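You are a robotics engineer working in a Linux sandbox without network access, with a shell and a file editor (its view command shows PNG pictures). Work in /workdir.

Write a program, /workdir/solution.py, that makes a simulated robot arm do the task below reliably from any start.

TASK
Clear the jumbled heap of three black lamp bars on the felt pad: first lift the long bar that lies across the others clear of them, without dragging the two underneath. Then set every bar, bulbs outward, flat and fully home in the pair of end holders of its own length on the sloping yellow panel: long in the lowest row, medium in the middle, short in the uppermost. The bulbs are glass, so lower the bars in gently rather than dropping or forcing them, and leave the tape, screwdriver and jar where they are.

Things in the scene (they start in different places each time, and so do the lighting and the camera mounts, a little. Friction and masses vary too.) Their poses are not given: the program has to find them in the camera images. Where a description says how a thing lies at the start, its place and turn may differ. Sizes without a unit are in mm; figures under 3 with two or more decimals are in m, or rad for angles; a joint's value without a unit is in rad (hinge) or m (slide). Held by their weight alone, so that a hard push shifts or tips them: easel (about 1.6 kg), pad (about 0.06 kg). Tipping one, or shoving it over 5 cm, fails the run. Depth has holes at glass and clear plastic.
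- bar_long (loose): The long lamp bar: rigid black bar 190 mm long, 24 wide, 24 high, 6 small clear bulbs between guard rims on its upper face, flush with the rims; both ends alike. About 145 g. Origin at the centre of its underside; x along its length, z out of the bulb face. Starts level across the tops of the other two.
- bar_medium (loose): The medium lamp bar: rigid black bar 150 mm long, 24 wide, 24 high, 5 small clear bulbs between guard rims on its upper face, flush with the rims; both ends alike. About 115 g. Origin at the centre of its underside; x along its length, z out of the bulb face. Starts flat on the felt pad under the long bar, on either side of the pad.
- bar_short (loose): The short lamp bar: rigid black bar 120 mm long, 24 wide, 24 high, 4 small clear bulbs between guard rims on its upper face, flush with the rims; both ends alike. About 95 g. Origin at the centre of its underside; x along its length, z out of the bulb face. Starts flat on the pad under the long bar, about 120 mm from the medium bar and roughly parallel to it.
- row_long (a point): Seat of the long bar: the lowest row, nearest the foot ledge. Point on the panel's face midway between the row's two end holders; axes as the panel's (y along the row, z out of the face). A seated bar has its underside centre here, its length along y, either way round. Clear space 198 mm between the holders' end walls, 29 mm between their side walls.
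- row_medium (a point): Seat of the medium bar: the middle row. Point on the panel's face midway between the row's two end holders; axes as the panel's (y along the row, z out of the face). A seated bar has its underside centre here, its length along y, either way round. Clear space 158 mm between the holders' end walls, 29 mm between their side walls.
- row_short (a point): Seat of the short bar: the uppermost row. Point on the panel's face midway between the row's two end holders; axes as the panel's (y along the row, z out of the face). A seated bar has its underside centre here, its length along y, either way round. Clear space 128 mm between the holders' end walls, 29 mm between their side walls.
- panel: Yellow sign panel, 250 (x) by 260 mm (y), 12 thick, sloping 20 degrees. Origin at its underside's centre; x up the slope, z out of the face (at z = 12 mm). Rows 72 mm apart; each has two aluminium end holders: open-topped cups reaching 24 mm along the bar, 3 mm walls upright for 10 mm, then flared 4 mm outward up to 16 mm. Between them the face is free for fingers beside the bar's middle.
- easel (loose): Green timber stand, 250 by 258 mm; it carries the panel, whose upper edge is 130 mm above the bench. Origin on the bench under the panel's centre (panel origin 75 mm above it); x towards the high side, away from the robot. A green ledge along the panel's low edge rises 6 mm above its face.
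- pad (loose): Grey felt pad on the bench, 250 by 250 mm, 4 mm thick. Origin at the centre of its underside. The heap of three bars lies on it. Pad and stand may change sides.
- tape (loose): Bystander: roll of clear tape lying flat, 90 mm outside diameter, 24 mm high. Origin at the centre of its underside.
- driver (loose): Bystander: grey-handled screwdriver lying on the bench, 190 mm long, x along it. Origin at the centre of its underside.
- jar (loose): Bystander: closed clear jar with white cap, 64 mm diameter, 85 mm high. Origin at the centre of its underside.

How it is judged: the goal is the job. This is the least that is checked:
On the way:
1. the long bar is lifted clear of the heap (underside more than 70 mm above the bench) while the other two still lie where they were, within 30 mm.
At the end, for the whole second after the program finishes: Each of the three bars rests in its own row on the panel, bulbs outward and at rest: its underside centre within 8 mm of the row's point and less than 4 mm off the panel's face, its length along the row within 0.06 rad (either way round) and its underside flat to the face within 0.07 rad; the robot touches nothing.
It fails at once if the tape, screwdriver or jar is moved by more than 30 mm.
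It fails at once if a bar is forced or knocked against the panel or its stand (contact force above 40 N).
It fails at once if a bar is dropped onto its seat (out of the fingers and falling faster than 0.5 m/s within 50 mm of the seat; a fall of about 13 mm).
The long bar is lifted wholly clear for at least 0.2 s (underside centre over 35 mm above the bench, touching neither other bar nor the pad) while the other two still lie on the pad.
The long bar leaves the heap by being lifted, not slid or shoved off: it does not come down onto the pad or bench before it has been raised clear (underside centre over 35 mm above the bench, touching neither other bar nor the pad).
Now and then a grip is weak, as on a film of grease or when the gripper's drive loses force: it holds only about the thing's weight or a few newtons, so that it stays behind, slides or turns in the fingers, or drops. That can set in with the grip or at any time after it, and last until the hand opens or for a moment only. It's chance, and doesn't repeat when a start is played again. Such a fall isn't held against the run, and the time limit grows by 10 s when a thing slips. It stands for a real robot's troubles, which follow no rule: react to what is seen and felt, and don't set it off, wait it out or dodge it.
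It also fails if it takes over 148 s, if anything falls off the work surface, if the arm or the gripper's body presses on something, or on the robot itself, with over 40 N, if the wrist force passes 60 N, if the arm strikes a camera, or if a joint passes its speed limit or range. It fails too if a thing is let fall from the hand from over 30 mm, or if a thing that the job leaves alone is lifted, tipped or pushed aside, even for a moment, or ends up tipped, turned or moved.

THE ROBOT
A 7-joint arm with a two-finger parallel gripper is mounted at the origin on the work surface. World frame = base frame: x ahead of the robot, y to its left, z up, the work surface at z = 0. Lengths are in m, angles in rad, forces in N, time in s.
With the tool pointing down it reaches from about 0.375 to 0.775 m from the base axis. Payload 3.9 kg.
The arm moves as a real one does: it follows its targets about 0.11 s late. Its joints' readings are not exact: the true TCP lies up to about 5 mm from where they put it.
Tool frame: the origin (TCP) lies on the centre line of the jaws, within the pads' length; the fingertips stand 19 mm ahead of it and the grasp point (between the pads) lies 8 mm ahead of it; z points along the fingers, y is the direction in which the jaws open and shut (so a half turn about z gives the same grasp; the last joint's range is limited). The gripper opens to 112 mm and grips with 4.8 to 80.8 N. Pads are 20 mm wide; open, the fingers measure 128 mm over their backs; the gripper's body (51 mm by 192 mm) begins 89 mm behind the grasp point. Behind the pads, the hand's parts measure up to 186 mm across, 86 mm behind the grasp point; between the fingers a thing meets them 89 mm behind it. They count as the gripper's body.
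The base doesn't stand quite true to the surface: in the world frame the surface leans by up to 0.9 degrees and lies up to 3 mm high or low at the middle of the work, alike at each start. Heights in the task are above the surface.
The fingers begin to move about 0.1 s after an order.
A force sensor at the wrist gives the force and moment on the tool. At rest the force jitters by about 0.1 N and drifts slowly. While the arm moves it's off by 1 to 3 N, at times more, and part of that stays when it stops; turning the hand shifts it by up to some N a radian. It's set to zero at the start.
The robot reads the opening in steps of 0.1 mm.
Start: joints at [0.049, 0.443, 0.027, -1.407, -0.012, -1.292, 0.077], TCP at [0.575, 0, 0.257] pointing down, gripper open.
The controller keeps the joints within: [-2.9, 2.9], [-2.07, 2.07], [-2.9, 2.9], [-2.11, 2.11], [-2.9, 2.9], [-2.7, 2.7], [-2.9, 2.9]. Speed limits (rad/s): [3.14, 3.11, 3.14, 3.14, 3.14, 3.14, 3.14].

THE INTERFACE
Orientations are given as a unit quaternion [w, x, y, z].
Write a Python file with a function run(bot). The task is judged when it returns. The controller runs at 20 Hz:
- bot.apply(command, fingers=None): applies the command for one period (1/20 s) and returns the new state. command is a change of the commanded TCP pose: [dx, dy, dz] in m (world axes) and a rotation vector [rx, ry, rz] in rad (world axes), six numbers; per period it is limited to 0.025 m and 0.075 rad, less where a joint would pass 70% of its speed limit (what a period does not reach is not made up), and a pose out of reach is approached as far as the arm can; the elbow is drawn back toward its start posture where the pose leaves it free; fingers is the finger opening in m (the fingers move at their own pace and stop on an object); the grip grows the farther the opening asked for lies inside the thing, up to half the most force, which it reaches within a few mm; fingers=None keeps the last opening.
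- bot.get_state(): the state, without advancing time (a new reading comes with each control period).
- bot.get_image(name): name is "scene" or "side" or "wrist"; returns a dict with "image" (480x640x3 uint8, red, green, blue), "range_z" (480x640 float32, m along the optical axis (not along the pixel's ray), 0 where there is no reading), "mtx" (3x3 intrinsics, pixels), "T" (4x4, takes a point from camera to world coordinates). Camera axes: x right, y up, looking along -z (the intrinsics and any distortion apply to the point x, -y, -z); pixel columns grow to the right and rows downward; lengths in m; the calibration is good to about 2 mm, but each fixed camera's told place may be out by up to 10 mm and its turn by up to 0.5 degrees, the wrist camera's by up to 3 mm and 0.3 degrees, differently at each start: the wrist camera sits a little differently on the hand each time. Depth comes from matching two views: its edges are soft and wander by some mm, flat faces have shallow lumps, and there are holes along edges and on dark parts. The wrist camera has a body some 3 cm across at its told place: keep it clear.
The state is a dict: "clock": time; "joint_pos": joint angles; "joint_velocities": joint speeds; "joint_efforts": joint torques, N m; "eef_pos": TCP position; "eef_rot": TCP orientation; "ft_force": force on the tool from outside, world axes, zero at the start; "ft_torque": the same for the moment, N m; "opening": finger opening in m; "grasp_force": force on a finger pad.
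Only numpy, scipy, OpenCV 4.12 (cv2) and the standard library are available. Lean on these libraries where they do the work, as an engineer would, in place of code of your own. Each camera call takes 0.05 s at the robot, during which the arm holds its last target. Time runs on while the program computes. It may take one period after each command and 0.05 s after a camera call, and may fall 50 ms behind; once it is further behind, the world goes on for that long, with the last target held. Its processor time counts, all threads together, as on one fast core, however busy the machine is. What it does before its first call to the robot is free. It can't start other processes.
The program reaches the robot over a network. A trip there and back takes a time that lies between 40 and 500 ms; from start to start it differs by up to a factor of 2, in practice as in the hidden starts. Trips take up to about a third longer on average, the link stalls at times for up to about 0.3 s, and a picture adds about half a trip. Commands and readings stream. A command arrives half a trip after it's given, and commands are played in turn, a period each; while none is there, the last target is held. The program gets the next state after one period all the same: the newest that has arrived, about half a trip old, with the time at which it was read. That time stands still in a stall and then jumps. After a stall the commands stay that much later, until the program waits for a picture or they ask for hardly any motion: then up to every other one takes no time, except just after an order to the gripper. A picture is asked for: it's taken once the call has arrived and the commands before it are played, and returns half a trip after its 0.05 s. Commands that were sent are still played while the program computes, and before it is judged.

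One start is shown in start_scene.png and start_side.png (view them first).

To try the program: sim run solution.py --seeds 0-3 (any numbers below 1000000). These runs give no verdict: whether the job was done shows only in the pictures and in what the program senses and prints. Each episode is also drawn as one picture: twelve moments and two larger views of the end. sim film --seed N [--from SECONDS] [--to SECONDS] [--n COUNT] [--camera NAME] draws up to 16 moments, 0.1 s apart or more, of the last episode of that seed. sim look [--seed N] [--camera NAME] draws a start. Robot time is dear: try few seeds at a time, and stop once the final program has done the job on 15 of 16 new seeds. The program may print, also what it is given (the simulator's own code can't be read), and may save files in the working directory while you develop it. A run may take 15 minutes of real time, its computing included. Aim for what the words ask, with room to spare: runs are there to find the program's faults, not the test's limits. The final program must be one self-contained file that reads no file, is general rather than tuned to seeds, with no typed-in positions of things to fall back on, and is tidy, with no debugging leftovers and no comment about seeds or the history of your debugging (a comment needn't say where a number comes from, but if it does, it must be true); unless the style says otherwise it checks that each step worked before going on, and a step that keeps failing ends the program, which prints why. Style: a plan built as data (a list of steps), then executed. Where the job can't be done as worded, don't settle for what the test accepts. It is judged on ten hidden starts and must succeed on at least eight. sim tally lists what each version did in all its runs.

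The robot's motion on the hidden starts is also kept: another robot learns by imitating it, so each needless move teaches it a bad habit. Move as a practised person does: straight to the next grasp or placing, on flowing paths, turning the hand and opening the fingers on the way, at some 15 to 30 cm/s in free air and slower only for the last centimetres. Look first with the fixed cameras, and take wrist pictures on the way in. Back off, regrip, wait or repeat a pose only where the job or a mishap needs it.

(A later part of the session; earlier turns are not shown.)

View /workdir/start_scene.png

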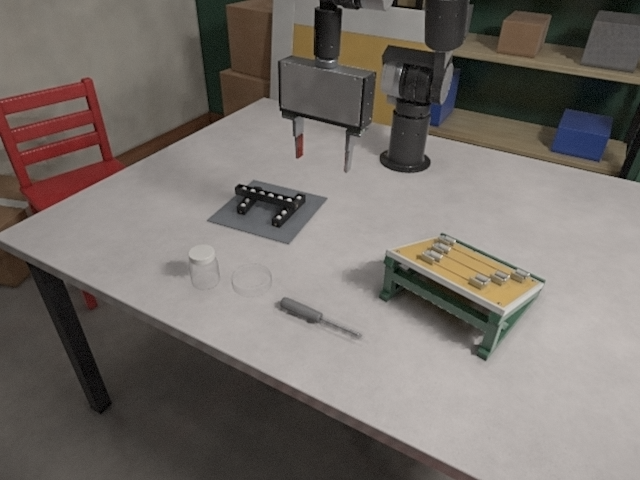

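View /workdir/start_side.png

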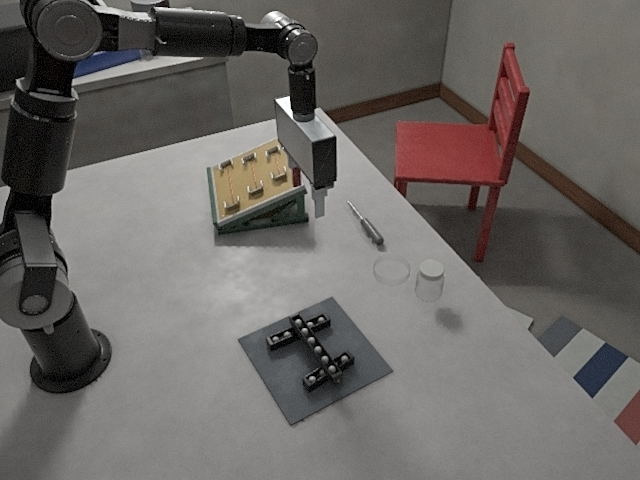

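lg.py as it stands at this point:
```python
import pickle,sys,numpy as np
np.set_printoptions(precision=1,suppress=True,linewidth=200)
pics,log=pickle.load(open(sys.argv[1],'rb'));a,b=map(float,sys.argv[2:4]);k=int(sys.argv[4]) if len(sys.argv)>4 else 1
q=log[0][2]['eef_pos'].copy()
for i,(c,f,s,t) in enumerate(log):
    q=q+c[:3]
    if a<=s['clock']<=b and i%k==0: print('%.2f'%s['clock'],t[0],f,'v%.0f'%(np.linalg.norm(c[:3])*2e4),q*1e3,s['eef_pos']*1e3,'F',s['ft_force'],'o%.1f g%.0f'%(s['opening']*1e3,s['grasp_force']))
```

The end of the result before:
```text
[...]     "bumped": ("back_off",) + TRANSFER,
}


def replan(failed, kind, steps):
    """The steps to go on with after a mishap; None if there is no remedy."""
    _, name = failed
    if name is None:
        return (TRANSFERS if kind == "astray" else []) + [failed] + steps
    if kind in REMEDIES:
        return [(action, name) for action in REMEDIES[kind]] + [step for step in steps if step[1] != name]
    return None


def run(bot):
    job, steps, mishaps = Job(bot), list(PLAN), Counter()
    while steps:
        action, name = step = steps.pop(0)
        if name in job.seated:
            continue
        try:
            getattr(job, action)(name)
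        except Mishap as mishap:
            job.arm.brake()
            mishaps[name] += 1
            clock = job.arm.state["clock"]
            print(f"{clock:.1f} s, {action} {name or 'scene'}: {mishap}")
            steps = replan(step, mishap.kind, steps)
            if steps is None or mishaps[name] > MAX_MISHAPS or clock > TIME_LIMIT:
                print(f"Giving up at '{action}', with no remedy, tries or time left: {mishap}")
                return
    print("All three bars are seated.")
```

```bash
cd /workdir; python3 lg.py data/run_17009.pkl 9.8 12.3 1;  python3 lg.py data/run_35199.pkl 30.6 33 1; python3 - <<'E'
import pickle,numpy as np,glob
np.set_printoptions(precision=1,suppress=True,linewidth=200)
from scipy.spatial.transform import Rotation as R
for f in sorted(glob.glob('/workdir/data/run_?????.pkl')):
  pics,log=pickle.load(open(f,'rb'))
  for nm in('long','medium','short'):
    L=[s for c,_,s,t in log if t==('seat',nm)];n=-R.from_quat(np.roll(L[0]['eef_rot'],-1)).as_matrix()[:,2]
    print(f[-9:],nm,np.array([(s['ft_force']-L[0]['ft_force'])@n for s in L[:60:2]]))
E
```

```text
9.81 seat None v0 [ 382.5 -181.8  120.8] [ 383.7 -181.4  122.2] F [-0.   0.3 -1.8] o23.8 g40
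9.86 seat None v0 [ 382.5 -181.8  120.8] [ 383.5 -181.5  122. ] F [ 0.1  0.2 -1.9] o23.8 g40
9.91 seat None v0 [ 382.5 -181.8  120.8] [ 383.3 -181.6  121.8] F [-0.2  0.3 -2. ] o23.9 g19
9.96 seat None v1 [ 382.6 -181.9  120.7] [ 383.2 -181.7  121.7] F [-0.3  0.  -1.4] o23.9 g12
10.01 seat None v6 [ 382.7 -181.9  120.5] [ 383.1 -181.7  121.6] F [-0.1  0.3 -2. ] o23.7 g40
10.06 seat None v15 [ 383.1 -181.9  119.8] [ 383.  -181.7  121.5] F [ 0.1  0.4 -1.8] o23.7 g40
10.11 seat None v27 [ 383.7 -181.9  118.6] [ 383.  -181.7  121.5] F [ 0.3  0.3 -1.7] o23.7 g40
10.16 seat None v40 [ 384.6 -182.   116.8] [ 383.  -181.7  121.5] F [ 0.2  0.3 -1.8] o23.7 g40
10.21 seat 0.0236 v53 [ 385.8 -182.1  114.5] [ 382.9 -181.7  121.5] F [-0.   0.2 -1.8] o23.7 g40
10.26 seat 0.0236 v60 [ 387.2 -182.3  111.8] [ 382.9 -181.7  121.4] F [ 0.2  0.1 -1.8] o23.7 g40
10.31 seat 0.0236 v62 [ 388.6 -182.4  109.1] [ 382.9 -181.7  121.4] F [ 0.1  0.3 -1.8] o23.7 g40
10.36 seat 0.0236 v58 [ 389.9 -182.4  106.5] [ 382.9 -181.7  121.4] F [ 0.1  0.2 -1.7] o23.7 g40
10.41 seat 0.0236 v51 [ 391.  -182.5  104.1] [ 382.9 -181.7  121.3] F [ 0.2  0.2 -1.6] o23.7 g40
10.46 seat 0.0236 v44 [ 391.9 -182.5  102.1] [ 382.7 -181.8  121. ] F [-0.3  0.2 -1.6] o23.7 g40
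10.51 seat 0.0236 v38 [ 392.6 -182.4  100.3] [ 382.5 -181.8  120.2] F [ 0.   0.1 -1. ] o23.7 g40
10.56 seat 0.0236 v34 [ 393.2 -182.4   98.7] [ 382.  -182.   118.9] F [ 0.1  0.4 -0.9] o23.7 g40
10.61 seat 0.0236 v32 [ 393.7 -182.3   97.2] [ 381.2 -182.1  116.8] F [-0.9 -0.3 -1.2] o23.7 g40
10.66 seat 0.0236 v31 [ 394.2 -182.2   95.8] [ 381.5 -182.   114.3] F [-0.5  0.2 -1.8] o23.7 g34
10.71 seat 0.0236 v31 [ 394.7 -182.1   94.3] [ 383.3 -181.8  111.8] F [ 0.1  0.2 -1.8] o23.9 g14
10.75 seat 0.0236 v31 [ 395.2 -182.    92.8] [ 385.2 -182.   109.7] F [ 0.7  0.5 -2.1] o23.9 g13
10.81 seat 0.0236 v30 [ 395.7 -182.    91.4] [ 387.7 -182.1  106.7] F [ 0.7 -0.  -1.7] o23.9 g13
10.86 seat 0.0236 v27 [ 396.2 -181.9   90.1] [ 389.3 -182.2  104.3] F [ 0.7  0.4 -2. ] o23.9 g13
10.91 seat 0.0236 v23 [ 396.5 -181.8   89. ] [ 390.6 -182.2  102.2] F [-0.   0.6 -1.5] o23.9 g13
10.96 seat 0.0236 v20 [ 396.9 -181.8   88.1] [ 391.7 -182.2  100.5] F [ 0.1  0.3 -2. ] o23.9 g13
11.01 seat 0.0236 v16 [ 397.1 -181.7   87.3] [ 393.  -182.4   99.2] F [ 0.5  0.7 -1.5] o23.9 g13
11.06 seat 0.0236 v14 [ 397.3 -181.7   86.7] [ 394.5 -182.8   98.3] F [ 0.3  0.2 -1.2] o23.9 g13
11.11 seat 0.0236 v12 [ 397.5 -181.7   86.1] [ 396.1 -183.2   97.4] F [ 0.4  0.1 -1.4] o23.9 g13
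11.16 seat 0.0236 v11 [ 397.7 -181.6   85.6] [ 397.5 -183.6   96.5] F [-0.1 -0.4 -0.7] o23.9 g13
11.21 seat 0.0236 v10 [ 397.9 -181.6   85.2] [ 397.7 -183.6   95.2] F [-7.9 -1.2  8.2] o23.9 g13
11.26 seat None v8 [ 398.  -181.6   84.8] [ 397.5 -183.6   93.7] F [-1.4  0.1 -2.4] o23.9 g14
11.31 seat None v5 [ 398.1 -181.6   84.5] [ 397.9 -183.2   92.2] F [ 0.2 -0.3 -1.4] o23.9 g14
11.36 seat None v3 [ 398.1 -181.6   84.4] [ 398.2 -182.7   90.7] F [ 0.3 -0.1 -1.2] o23.9 g14
11.41 seat None v0 [ 398.1 -181.6   84.4] [ 398.3 -182.3   89.5] F [ 0.1  0.5 -1.6] o23.9 g14
11.46 carry 0.018 v3 [ 398.1 -181.6   84.5] [ 398.2 -182.2   88.5] F [-0.   0.2 -1.7] o23.9 g14
11.51 carry 0.018 v13 [ 397.9 -181.6   85.2] [ 398.2 -182.1   87.7] F [-0.4 -0.  -1.5] o23.9 g14
11.56 carry 0.018 v33 [ 397.3 -181.7   86.7] [ 398.3 -182.    87.1] F [ 0.   0.1 -1.6] o23.9 g14
11.61 carry 0.018 v60 [ 396.4 -181.9   89.6] [ 398.4 -181.9   86.5] F [ 0.1  0.3 -1.4] o23.9 g14
11.66 carry 0.018 v90 [ 394.9 -182.1   93.8] [ 398.5 -181.9   86. ] F [ 0.1  0.2 -1.7] o23.9 g14
11.71 carry 0.018 v117 [ 393.  -182.4   99.3] [ 398.5 -181.8   85.6] F [ 0.2  0.1 -1.5] o23.9 g14
11.76 carry 0.018 v137 [ 390.8 -182.8  105.8] [ 398.6 -181.8   85.4] F [-1.5  0.4  4.4] o23.9 g14
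11.81 carry 0.018 v145 [ 388.4 -183.2  112.6] [ 398.6 -181.8   85.4] F [-1.3  0.8  4.6] o23.9 g14
11.86 carry 0.018 v138 [ 386.2 -183.6  119.2] [ 398.7 -181.8   85.4] F [-1.7  1.   5.3] o23.9 g14
11.91 carry 0.018 v119 [ 384.2 -183.9  124.8] [ 398.7 -181.8   85.4] F [-1.8  1.1  6.5] o23.7 g40
11.96 carry 0.018 v90 [ 382.8 -184.1  129. ] [ 398.7 -181.8   85.4] F [-1.9  1.2  6.4] o23.7 g40
12.01 carry 0.018 v53 [ 381.9 -184.3  131.5] [ 398.5 -181.9   85.4] F [ 1.6 -0.1 -1.4] o23.7 g40
12.06 carry 0.018 v13 [ 381.7 -184.3  132.1] [ 396.7 -182.    86.3] F [ 0.6 -0.1 -3.1] o23.7 g40
12.11 carry 0.018 v21 [ 382.  -184.2  131.1] [ 393.8 -181.9   89.3] F [ 4.1  0.  -3.3] o23.7 g40
12.15 carry 0.018 v44 [ 382.7 -184.1  129. ] [ 391.9 -182.    93.5] F [ 4.8  0.4 -2.5] o23.7 g40
12.21 carry 0.018 v52 [ 383.6 -184.   126.6] [ 388.2 -182.1  100.7] F [-0.   0.6 -2.6] o23.7 g40
12.26 carry 0.018 v48 [ 384.4 -183.8  124.4] [ 385.6 -182.6  107.4] F [-0.3  0.9 -1.9] o23.7 g40
30.77 seat None v1 [ 633.4 -207.4  168.9] [ 633.3 -208.3  171.7] F [ 0.1  0.3 -0.8] o23.7 g40
30.82 seat None v6 [ 633.5 -207.3  168.6] [ 633.5 -208.2  171.7] F [ 0.2  0.1 -0.8] o23.7 g40
30.87 seat None v15 [ 633.7 -207.3  167.9] [ 633.5 -208.2  171.7] F [ 0.3  0.  -0.8] o23.7 g40
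30.93 seat None v27 [ 634.2 -207.2  166.7] [ 633.6 -208.1  171.7] F [ 0.   0.1 -1. ] o23.7 g40
30.98 seat None v40 [ 634.9 -207.   164.8] [ 633.7 -208.   171.7] F [ 0.2  0.2 -0.6] o23.7 g40
31.02 seat 0.0236 v52 [ 635.8 -206.8  162.3] [ 633.8 -207.9  171.7] F [ 0.4  0.2 -0.9] o23.7 g40
31.07 seat 0.0236 v59 [ 636.8 -206.6  159.6] [ 633.8 -207.9  171.4] F [ 0.5  0.3 -1. ] o23.7 g40
31.12 seat 0.0236 v59 [ 637.8 -206.3  156.8] [ 633.7 -207.8  171. ] F [ 0.2  0.1 -1. ] o23.7 g40
31.18 seat 0.0236 v54 [ 638.7 -206.1  154.3] [ 633.9 -207.4  170.6] F [ 0.1 -0.  -0.8] o23.7 g40
31.23 seat 0.0236 v47 [ 639.4 -205.9  152.1] [ 634.2 -206.5  170.1] F [ 0.3  0.3 -0.9] o23.7 g40
31.27 seat 0.0236 v40 [ 640.1 -205.8  150.2] [ 634.5 -205.7  169.6] F [ 0.4  0.4 -0.4] o23.7 g40
31.32 seat 0.0236 v35 [ 640.7 -205.6  148.6] [ 634.2 -205.6  167.9] F [ 0.1  0.7 -0.6] o23.7 g40
31.37 seat 0.0236 v32 [ 641.2 -205.5  147. ] [ 633.7 -206.3  165.9] F [-0.9  1.5 -0.9] o23.7 g40
31.42 seat 0.0236 v32 [ 641.7 -205.4  145.5] [ 633.8 -207.9  163.7] F [-0.3  0.  -0.3] o23.7 g40
31.47 seat 0.0236 v32 [ 642.3 -205.3  144.1] [ 634.4 -209.   161.5] F [-0.5  0.  -1.1] o23.8 g25
31.52 seat 0.0236 v31 [ 642.8 -205.2  142.6] [ 635.8 -209.1  158.6] F [ 0.4  0.3 -1.2] o23.9 g13
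31.57 seat 0.0236 v30 [ 643.3 -205.1  141.2] [ 637.1 -208.6  156. ] F [ 0.1  0.3 -0.8] o23.9 g13
31.62 seat 0.0236 v28 [ 643.7 -205.   139.9] [ 638.1 -208.2  153.5] F [ 0.3  0.7 -0.6] o23.9 g13
31.67 seat 0.0236 v25 [ 644.1 -204.9  138.7] [ 638.8 -207.8  151.6] F [ 0.1  0.7 -0.6] o23.9 g13
31.73 seat 0.0236 v21 [ 644.5 -204.8  137.7] [ 639.7 -207.1  149.4] F [ 0.6  0.5 -1.5] o23.9 g13
31.77 seat 0.0236 v17 [ 644.7 -204.7  136.9] [ 640.1 -206.2  147.8] F [ 0.2  0.3 -1.3] o23.9 g13
31.82 seat 0.0236 v14 [ 645.  -204.7  136.2] [ 640.2 -205.5  146.6] F [ 0.2  0.4 -1.1] o23.9 g13
31.88 seat 0.0236 v13 [ 645.2 -204.6  135.6] [ 640.7 -204.4  145.2] F [ 0.1  0.5 -1.2] o23.9 g13
31.93 seat 0.0236 v11 [ 645.4 -204.6  135.1] [ 642.  -204.   144.2] F [ 0.   0.7 -0.8] o23.9 g13
31.97 seat 0.0236 v10 [ 645.5 -204.6  134.6] [ 643.  -203.7  143.4] F [-0.1  0.1 -0.5] o23.9 g13
32.02 seat 0.0236 v9 [ 645.7 -204.5  134.2] [ 644.2 -203.2  142.3] F [ 0.6 -0.  -0.5] o23.9 g13
32.07 seat 0.0236 v7 [ 645.8 -204.5  133.9] [ 645.  -202.7  141.3] F [-2.7  0.3  1.9] o23.9 g13
32.12 seat None v6 [ 645.9 -204.5  133.6] [ 645.4 -202.3  140. ] F [-4.3 -0.2 -1.5] o23.9 g13
32.17 seat None v4 [ 645.9 -204.5  133.4] [ 645.7 -202.3  139.1] F [-4.8 -0.4 -1.7] o23.9 g13
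32.23 seat None v2 [ 646.  -204.5  133.3] [ 646.  -202.6  138.2] F [-4.4 -0.5 -1.5] o23.9 g13
32.27 seat None v0 [ 646.  -204.5  133.3] [ 646.3 -202.9  137.4] F [-3.5 -0.1 -1.3] o23.9 g13
32.33 carry 0.018 v3 [ 645.9 -204.5  133.5] [ 646.6 -203.2  136.8] F [-3.3  0.4 -1.1] o23.9 g13
32.37 carry 0.018 v13 [ 645.7 -204.5  134.1] [ 646.8 -203.4  136.3] F [-2.9  0.4 -1.2] o23.9 g13
32.42 carry 0.018 v33 [ 645.2 -204.6  135.6] [ 647.  -203.7  135.8] F [-2.4  0.7 -1. ] o23.9 g13
32.48 carry 0.018 v60 [ 644.2 -204.9  138.5] [ 647.1 -203.9  135.5] F [-2.   0.6 -1. ] o23.9 g13
32.52 carry 0.018 v90 [ 642.7 -205.2  142.7] [ 647.3 -204.1  135.2] F [-1.4  0.6 -0.8] o23.9 g13
32.58 carry 0.018 v117 [ 640.8 -205.7  148.2] [ 647.4 -204.2  134.9] F [-0.9  0.6 -0.9] o23.9 g13
32.62 carry 0.018 v137 [ 638.6 -206.3  154.7] [ 647.4 -204.4  134.7] F [-0.4  0.6 -0.9] o23.9 g13
32.67 carry 0.018 v145 [ 636.3 -206.8  161.5] [ 647.4 -204.4  134.6] F [ 0.4  0.2 -0.9] o23.9 g13
32.73 carry 0.018 v139 [ 634.  -207.4  168. ] [ 647.3 -204.5  134.4] F [ 0.4  0.2 -1. ] o23.8 g27
32.77 carry 0.018 v119 [ 632.1 -207.9  173.6] [ 647.1 -204.6  134.1] F [ 0.3  0.4 -0.6] o23.7 g40
32.83 carry 0.018 v90 [ 630.6 -208.2  177.9] [ 646.8 -204.8  133.9] F [ 0.2  0.4 -0.9] o23.7 g40
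32.88 carry 0.018 v54 [ 629.7 -208.4  180.4] [ 646.3 -205.2  133.9] F [ 0.7 -0.2 -2.3] o23.7 g40
32.92 carry 0.018 v14 [ 629.5 -208.5  181. ] [ 644.6 -205.3  135.3] F [ 0.3  0.1 -2.7] o23.7 g40
32.98 carry 0.018 v20 [ 629.8 -208.3  180.1] [ 642.5 -205.4  139.2] F [ 0.1  0.9 -2.1] o23.7 g40
12683.pkl long [ 0.   0.   0.3  0.3  0.4  0.2  0.7  0.5  0.3 -0.3 -0.1 -0.1  0.1  0.1  0.3 -0.2 -0.2 -0.1  0.1  0.1  0.1  0.4  0.2  0.2 11.7 15.9 15.3]
12683.pkl medium [ 0.   0.   0.  -0.1  0.2  0.1  0.3 -0.   0.  -0.2  0.3  0.   0.3 -0.2  0.  -0.1 -0.   0.1  0.2 -0.1  0.1  0.3 15.7 15.6 15.7]
12683.pkl short [ 0.   0.1 -0.2 -0.2 -0.2 -0.6  0.8  0.6 -0.4 -0.4 -0.3 -0.6 -0.2  0.5  0.1  0.1  0.1  0.2  0.3  0.1  0.   0.2  0.1  0.3  5.   9.  13.5 14.9]
14191.pkl long [ 0.   0.2  0.3  0.2  0.2  0.2  0.4  0.7  0.1  0.3 -0.1 -0.1 -0.7  0.3  0.5  0.3  0.5  0.1  0.2  0.2  0.2  0.6  0.8  0.6  0.4  0.5  1.   9.6 15.3 18.7]
14191.pkl medium [ 0.   0.2 -0.   0.1  0.5  0.3  0.4  0.7  0.7 -0.4  0.7 -0.   0.1  0.5  0.3  0.3  0.3  0.4  0.4  0.6  0.6  0.4  0.5  0.5  0.2  0.3  7.9 12.  17.8 18.9]
14191.pkl short [ 0.   0.1  0.1 -0.1  0.1  0.1  0.3  0.4  0.3 -0.1  0.2 -0.7  0.3  0.2  0.1  0.1 -0.1  0.1  0.1  0.2  0.3  0.2  0.1 -0.   0.2  0.2  6.6 10.6 11.8]
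17009.pkl long [ 0.   0.3 -0.2  0.4 -0.1 -0.1 -0.1  0.   0.2  0.7  0.1 -0.6 -0.5 -0.3  0.3  1.1 -0.2  0.4  0.   0.   0.1 -0.  -0.  -0.1  0.3  0.5 -0.3 -0.7 -0.4 -0.4]
17009.pkl medium [ 0.  -0.1  0.1 -0.1  0.   0.3  0.3  0.3 -0.5 -0.3 -0.1 -0.1 -0.4 -0.3  0.2  0.3  0.4  0.   0.3  0.1  0.1  9.9 12.8 16.9 18.9]
17009.pkl short [ 0.  -0.1  0.1 -0.  -0.   0.2  0.5  1.1  0.9 -0.1 -0.2 -0.2  0.   0.   0.4  0.1  0.1 -0.1 -0.  -0.1  0.4 -0.1 -0.1  0.   7.3 17.  18.2 18.5]
17756.pkl long [ 0.  -0.2 -0.2 -0.1 -0.2  0.5  0.2  0.  -0.2  0.3 -0.1  0.1 -0.1 -0.2  0.   0.   0.   0.4  0.2  0.1 -0.2  0.1 -0.   0.   5.9  9.7 14.4 18.7]
17756.pkl medium [ 0.   0.6  0.5  0.4  0.1  0.3  0.6  0.5 -0.1  0.3  0.2  0.4  0.5  0.6  0.5  0.1  0.4  0.3  0.6  0.5  0.5  0.4  0.2  0.3  0.2  6.8 17.5 17.9]
17756.pkl short [ 0.   0.1  0.   0.1  0.1  0.4  0.6  0.1 -0.1 -0.5 -0.1  0.4  0.2  0.2  0.1  0.1  0.2  0.   0.3  0.3  0.1  0.4  5.   9.7 10.7 10.3]
35199.pkl long [ 0.   0.1  0.1  0.4  0.2  0.4  0.4  0.1 -0.3  0.3 -0.  -0.1 -0.1  0.3 -0.  -0.1  0.2  0.3  0.4  0.3  0.2  0.3  0.2 -0.1 -0.1  7.6  8.3 15.5 16.3]
35199.pkl medium [ 0.   0.6  0.5  0.5  0.6  0.3  0.5  0.4  0.6  0.1  0.6  0.7  0.4 -0.1  0.9  1.2  1.   0.6  0.4  0.6  0.5  0.5  0.6  0.6  0.8 10.9 16.4 18. ]
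35199.pkl short [ 0.  -0.1  0.1 -0.4  0.   0.1  0.2 -0.1 -0.   0.1 -0.6 -0.4  0.3  3.5  1.   0.9 -0.3 -0.4  0.2 -0.1 -0.1 -0.5  0.5  0.8 -0.8 -0.5 -0.6 -0.1  0.  -0.4]
36784.pkl long [ 0.  -0.2 -0.2  0.   0.1 -0.1  0.2  0.8 -0.1 -0.3 -0.5 -0.1 -0.2  0.4  0.1 -0.3 -0.1  0.   0.   0.  -0.1  0.1  0.  -0.1  0.   0.1  8.9 17.3 16.  15.7]
36784.pkl medium [ 0.  -0.3  0.1  0.   0.3  0.2  0.9  0.8  0.1 -0.1 -0.2  0.2  0.   0.1  0.1 -0.2 -0.1  0.  -0.   0.1  0.1  0.1  0.   0.2 -0.   8.8 11.7 16.4 16.2]
36784.pkl short [ 0.   0.1  0.2  0.2  0.5  0.7  0.9 -0.1  0.3  0.1  0.1 -0.   0.  -0.1  0.   0.3  0.5  0.7  1.   1.6  1.1  1.   1.4  1.6  1.2 11.5 16.8 15.9]
```

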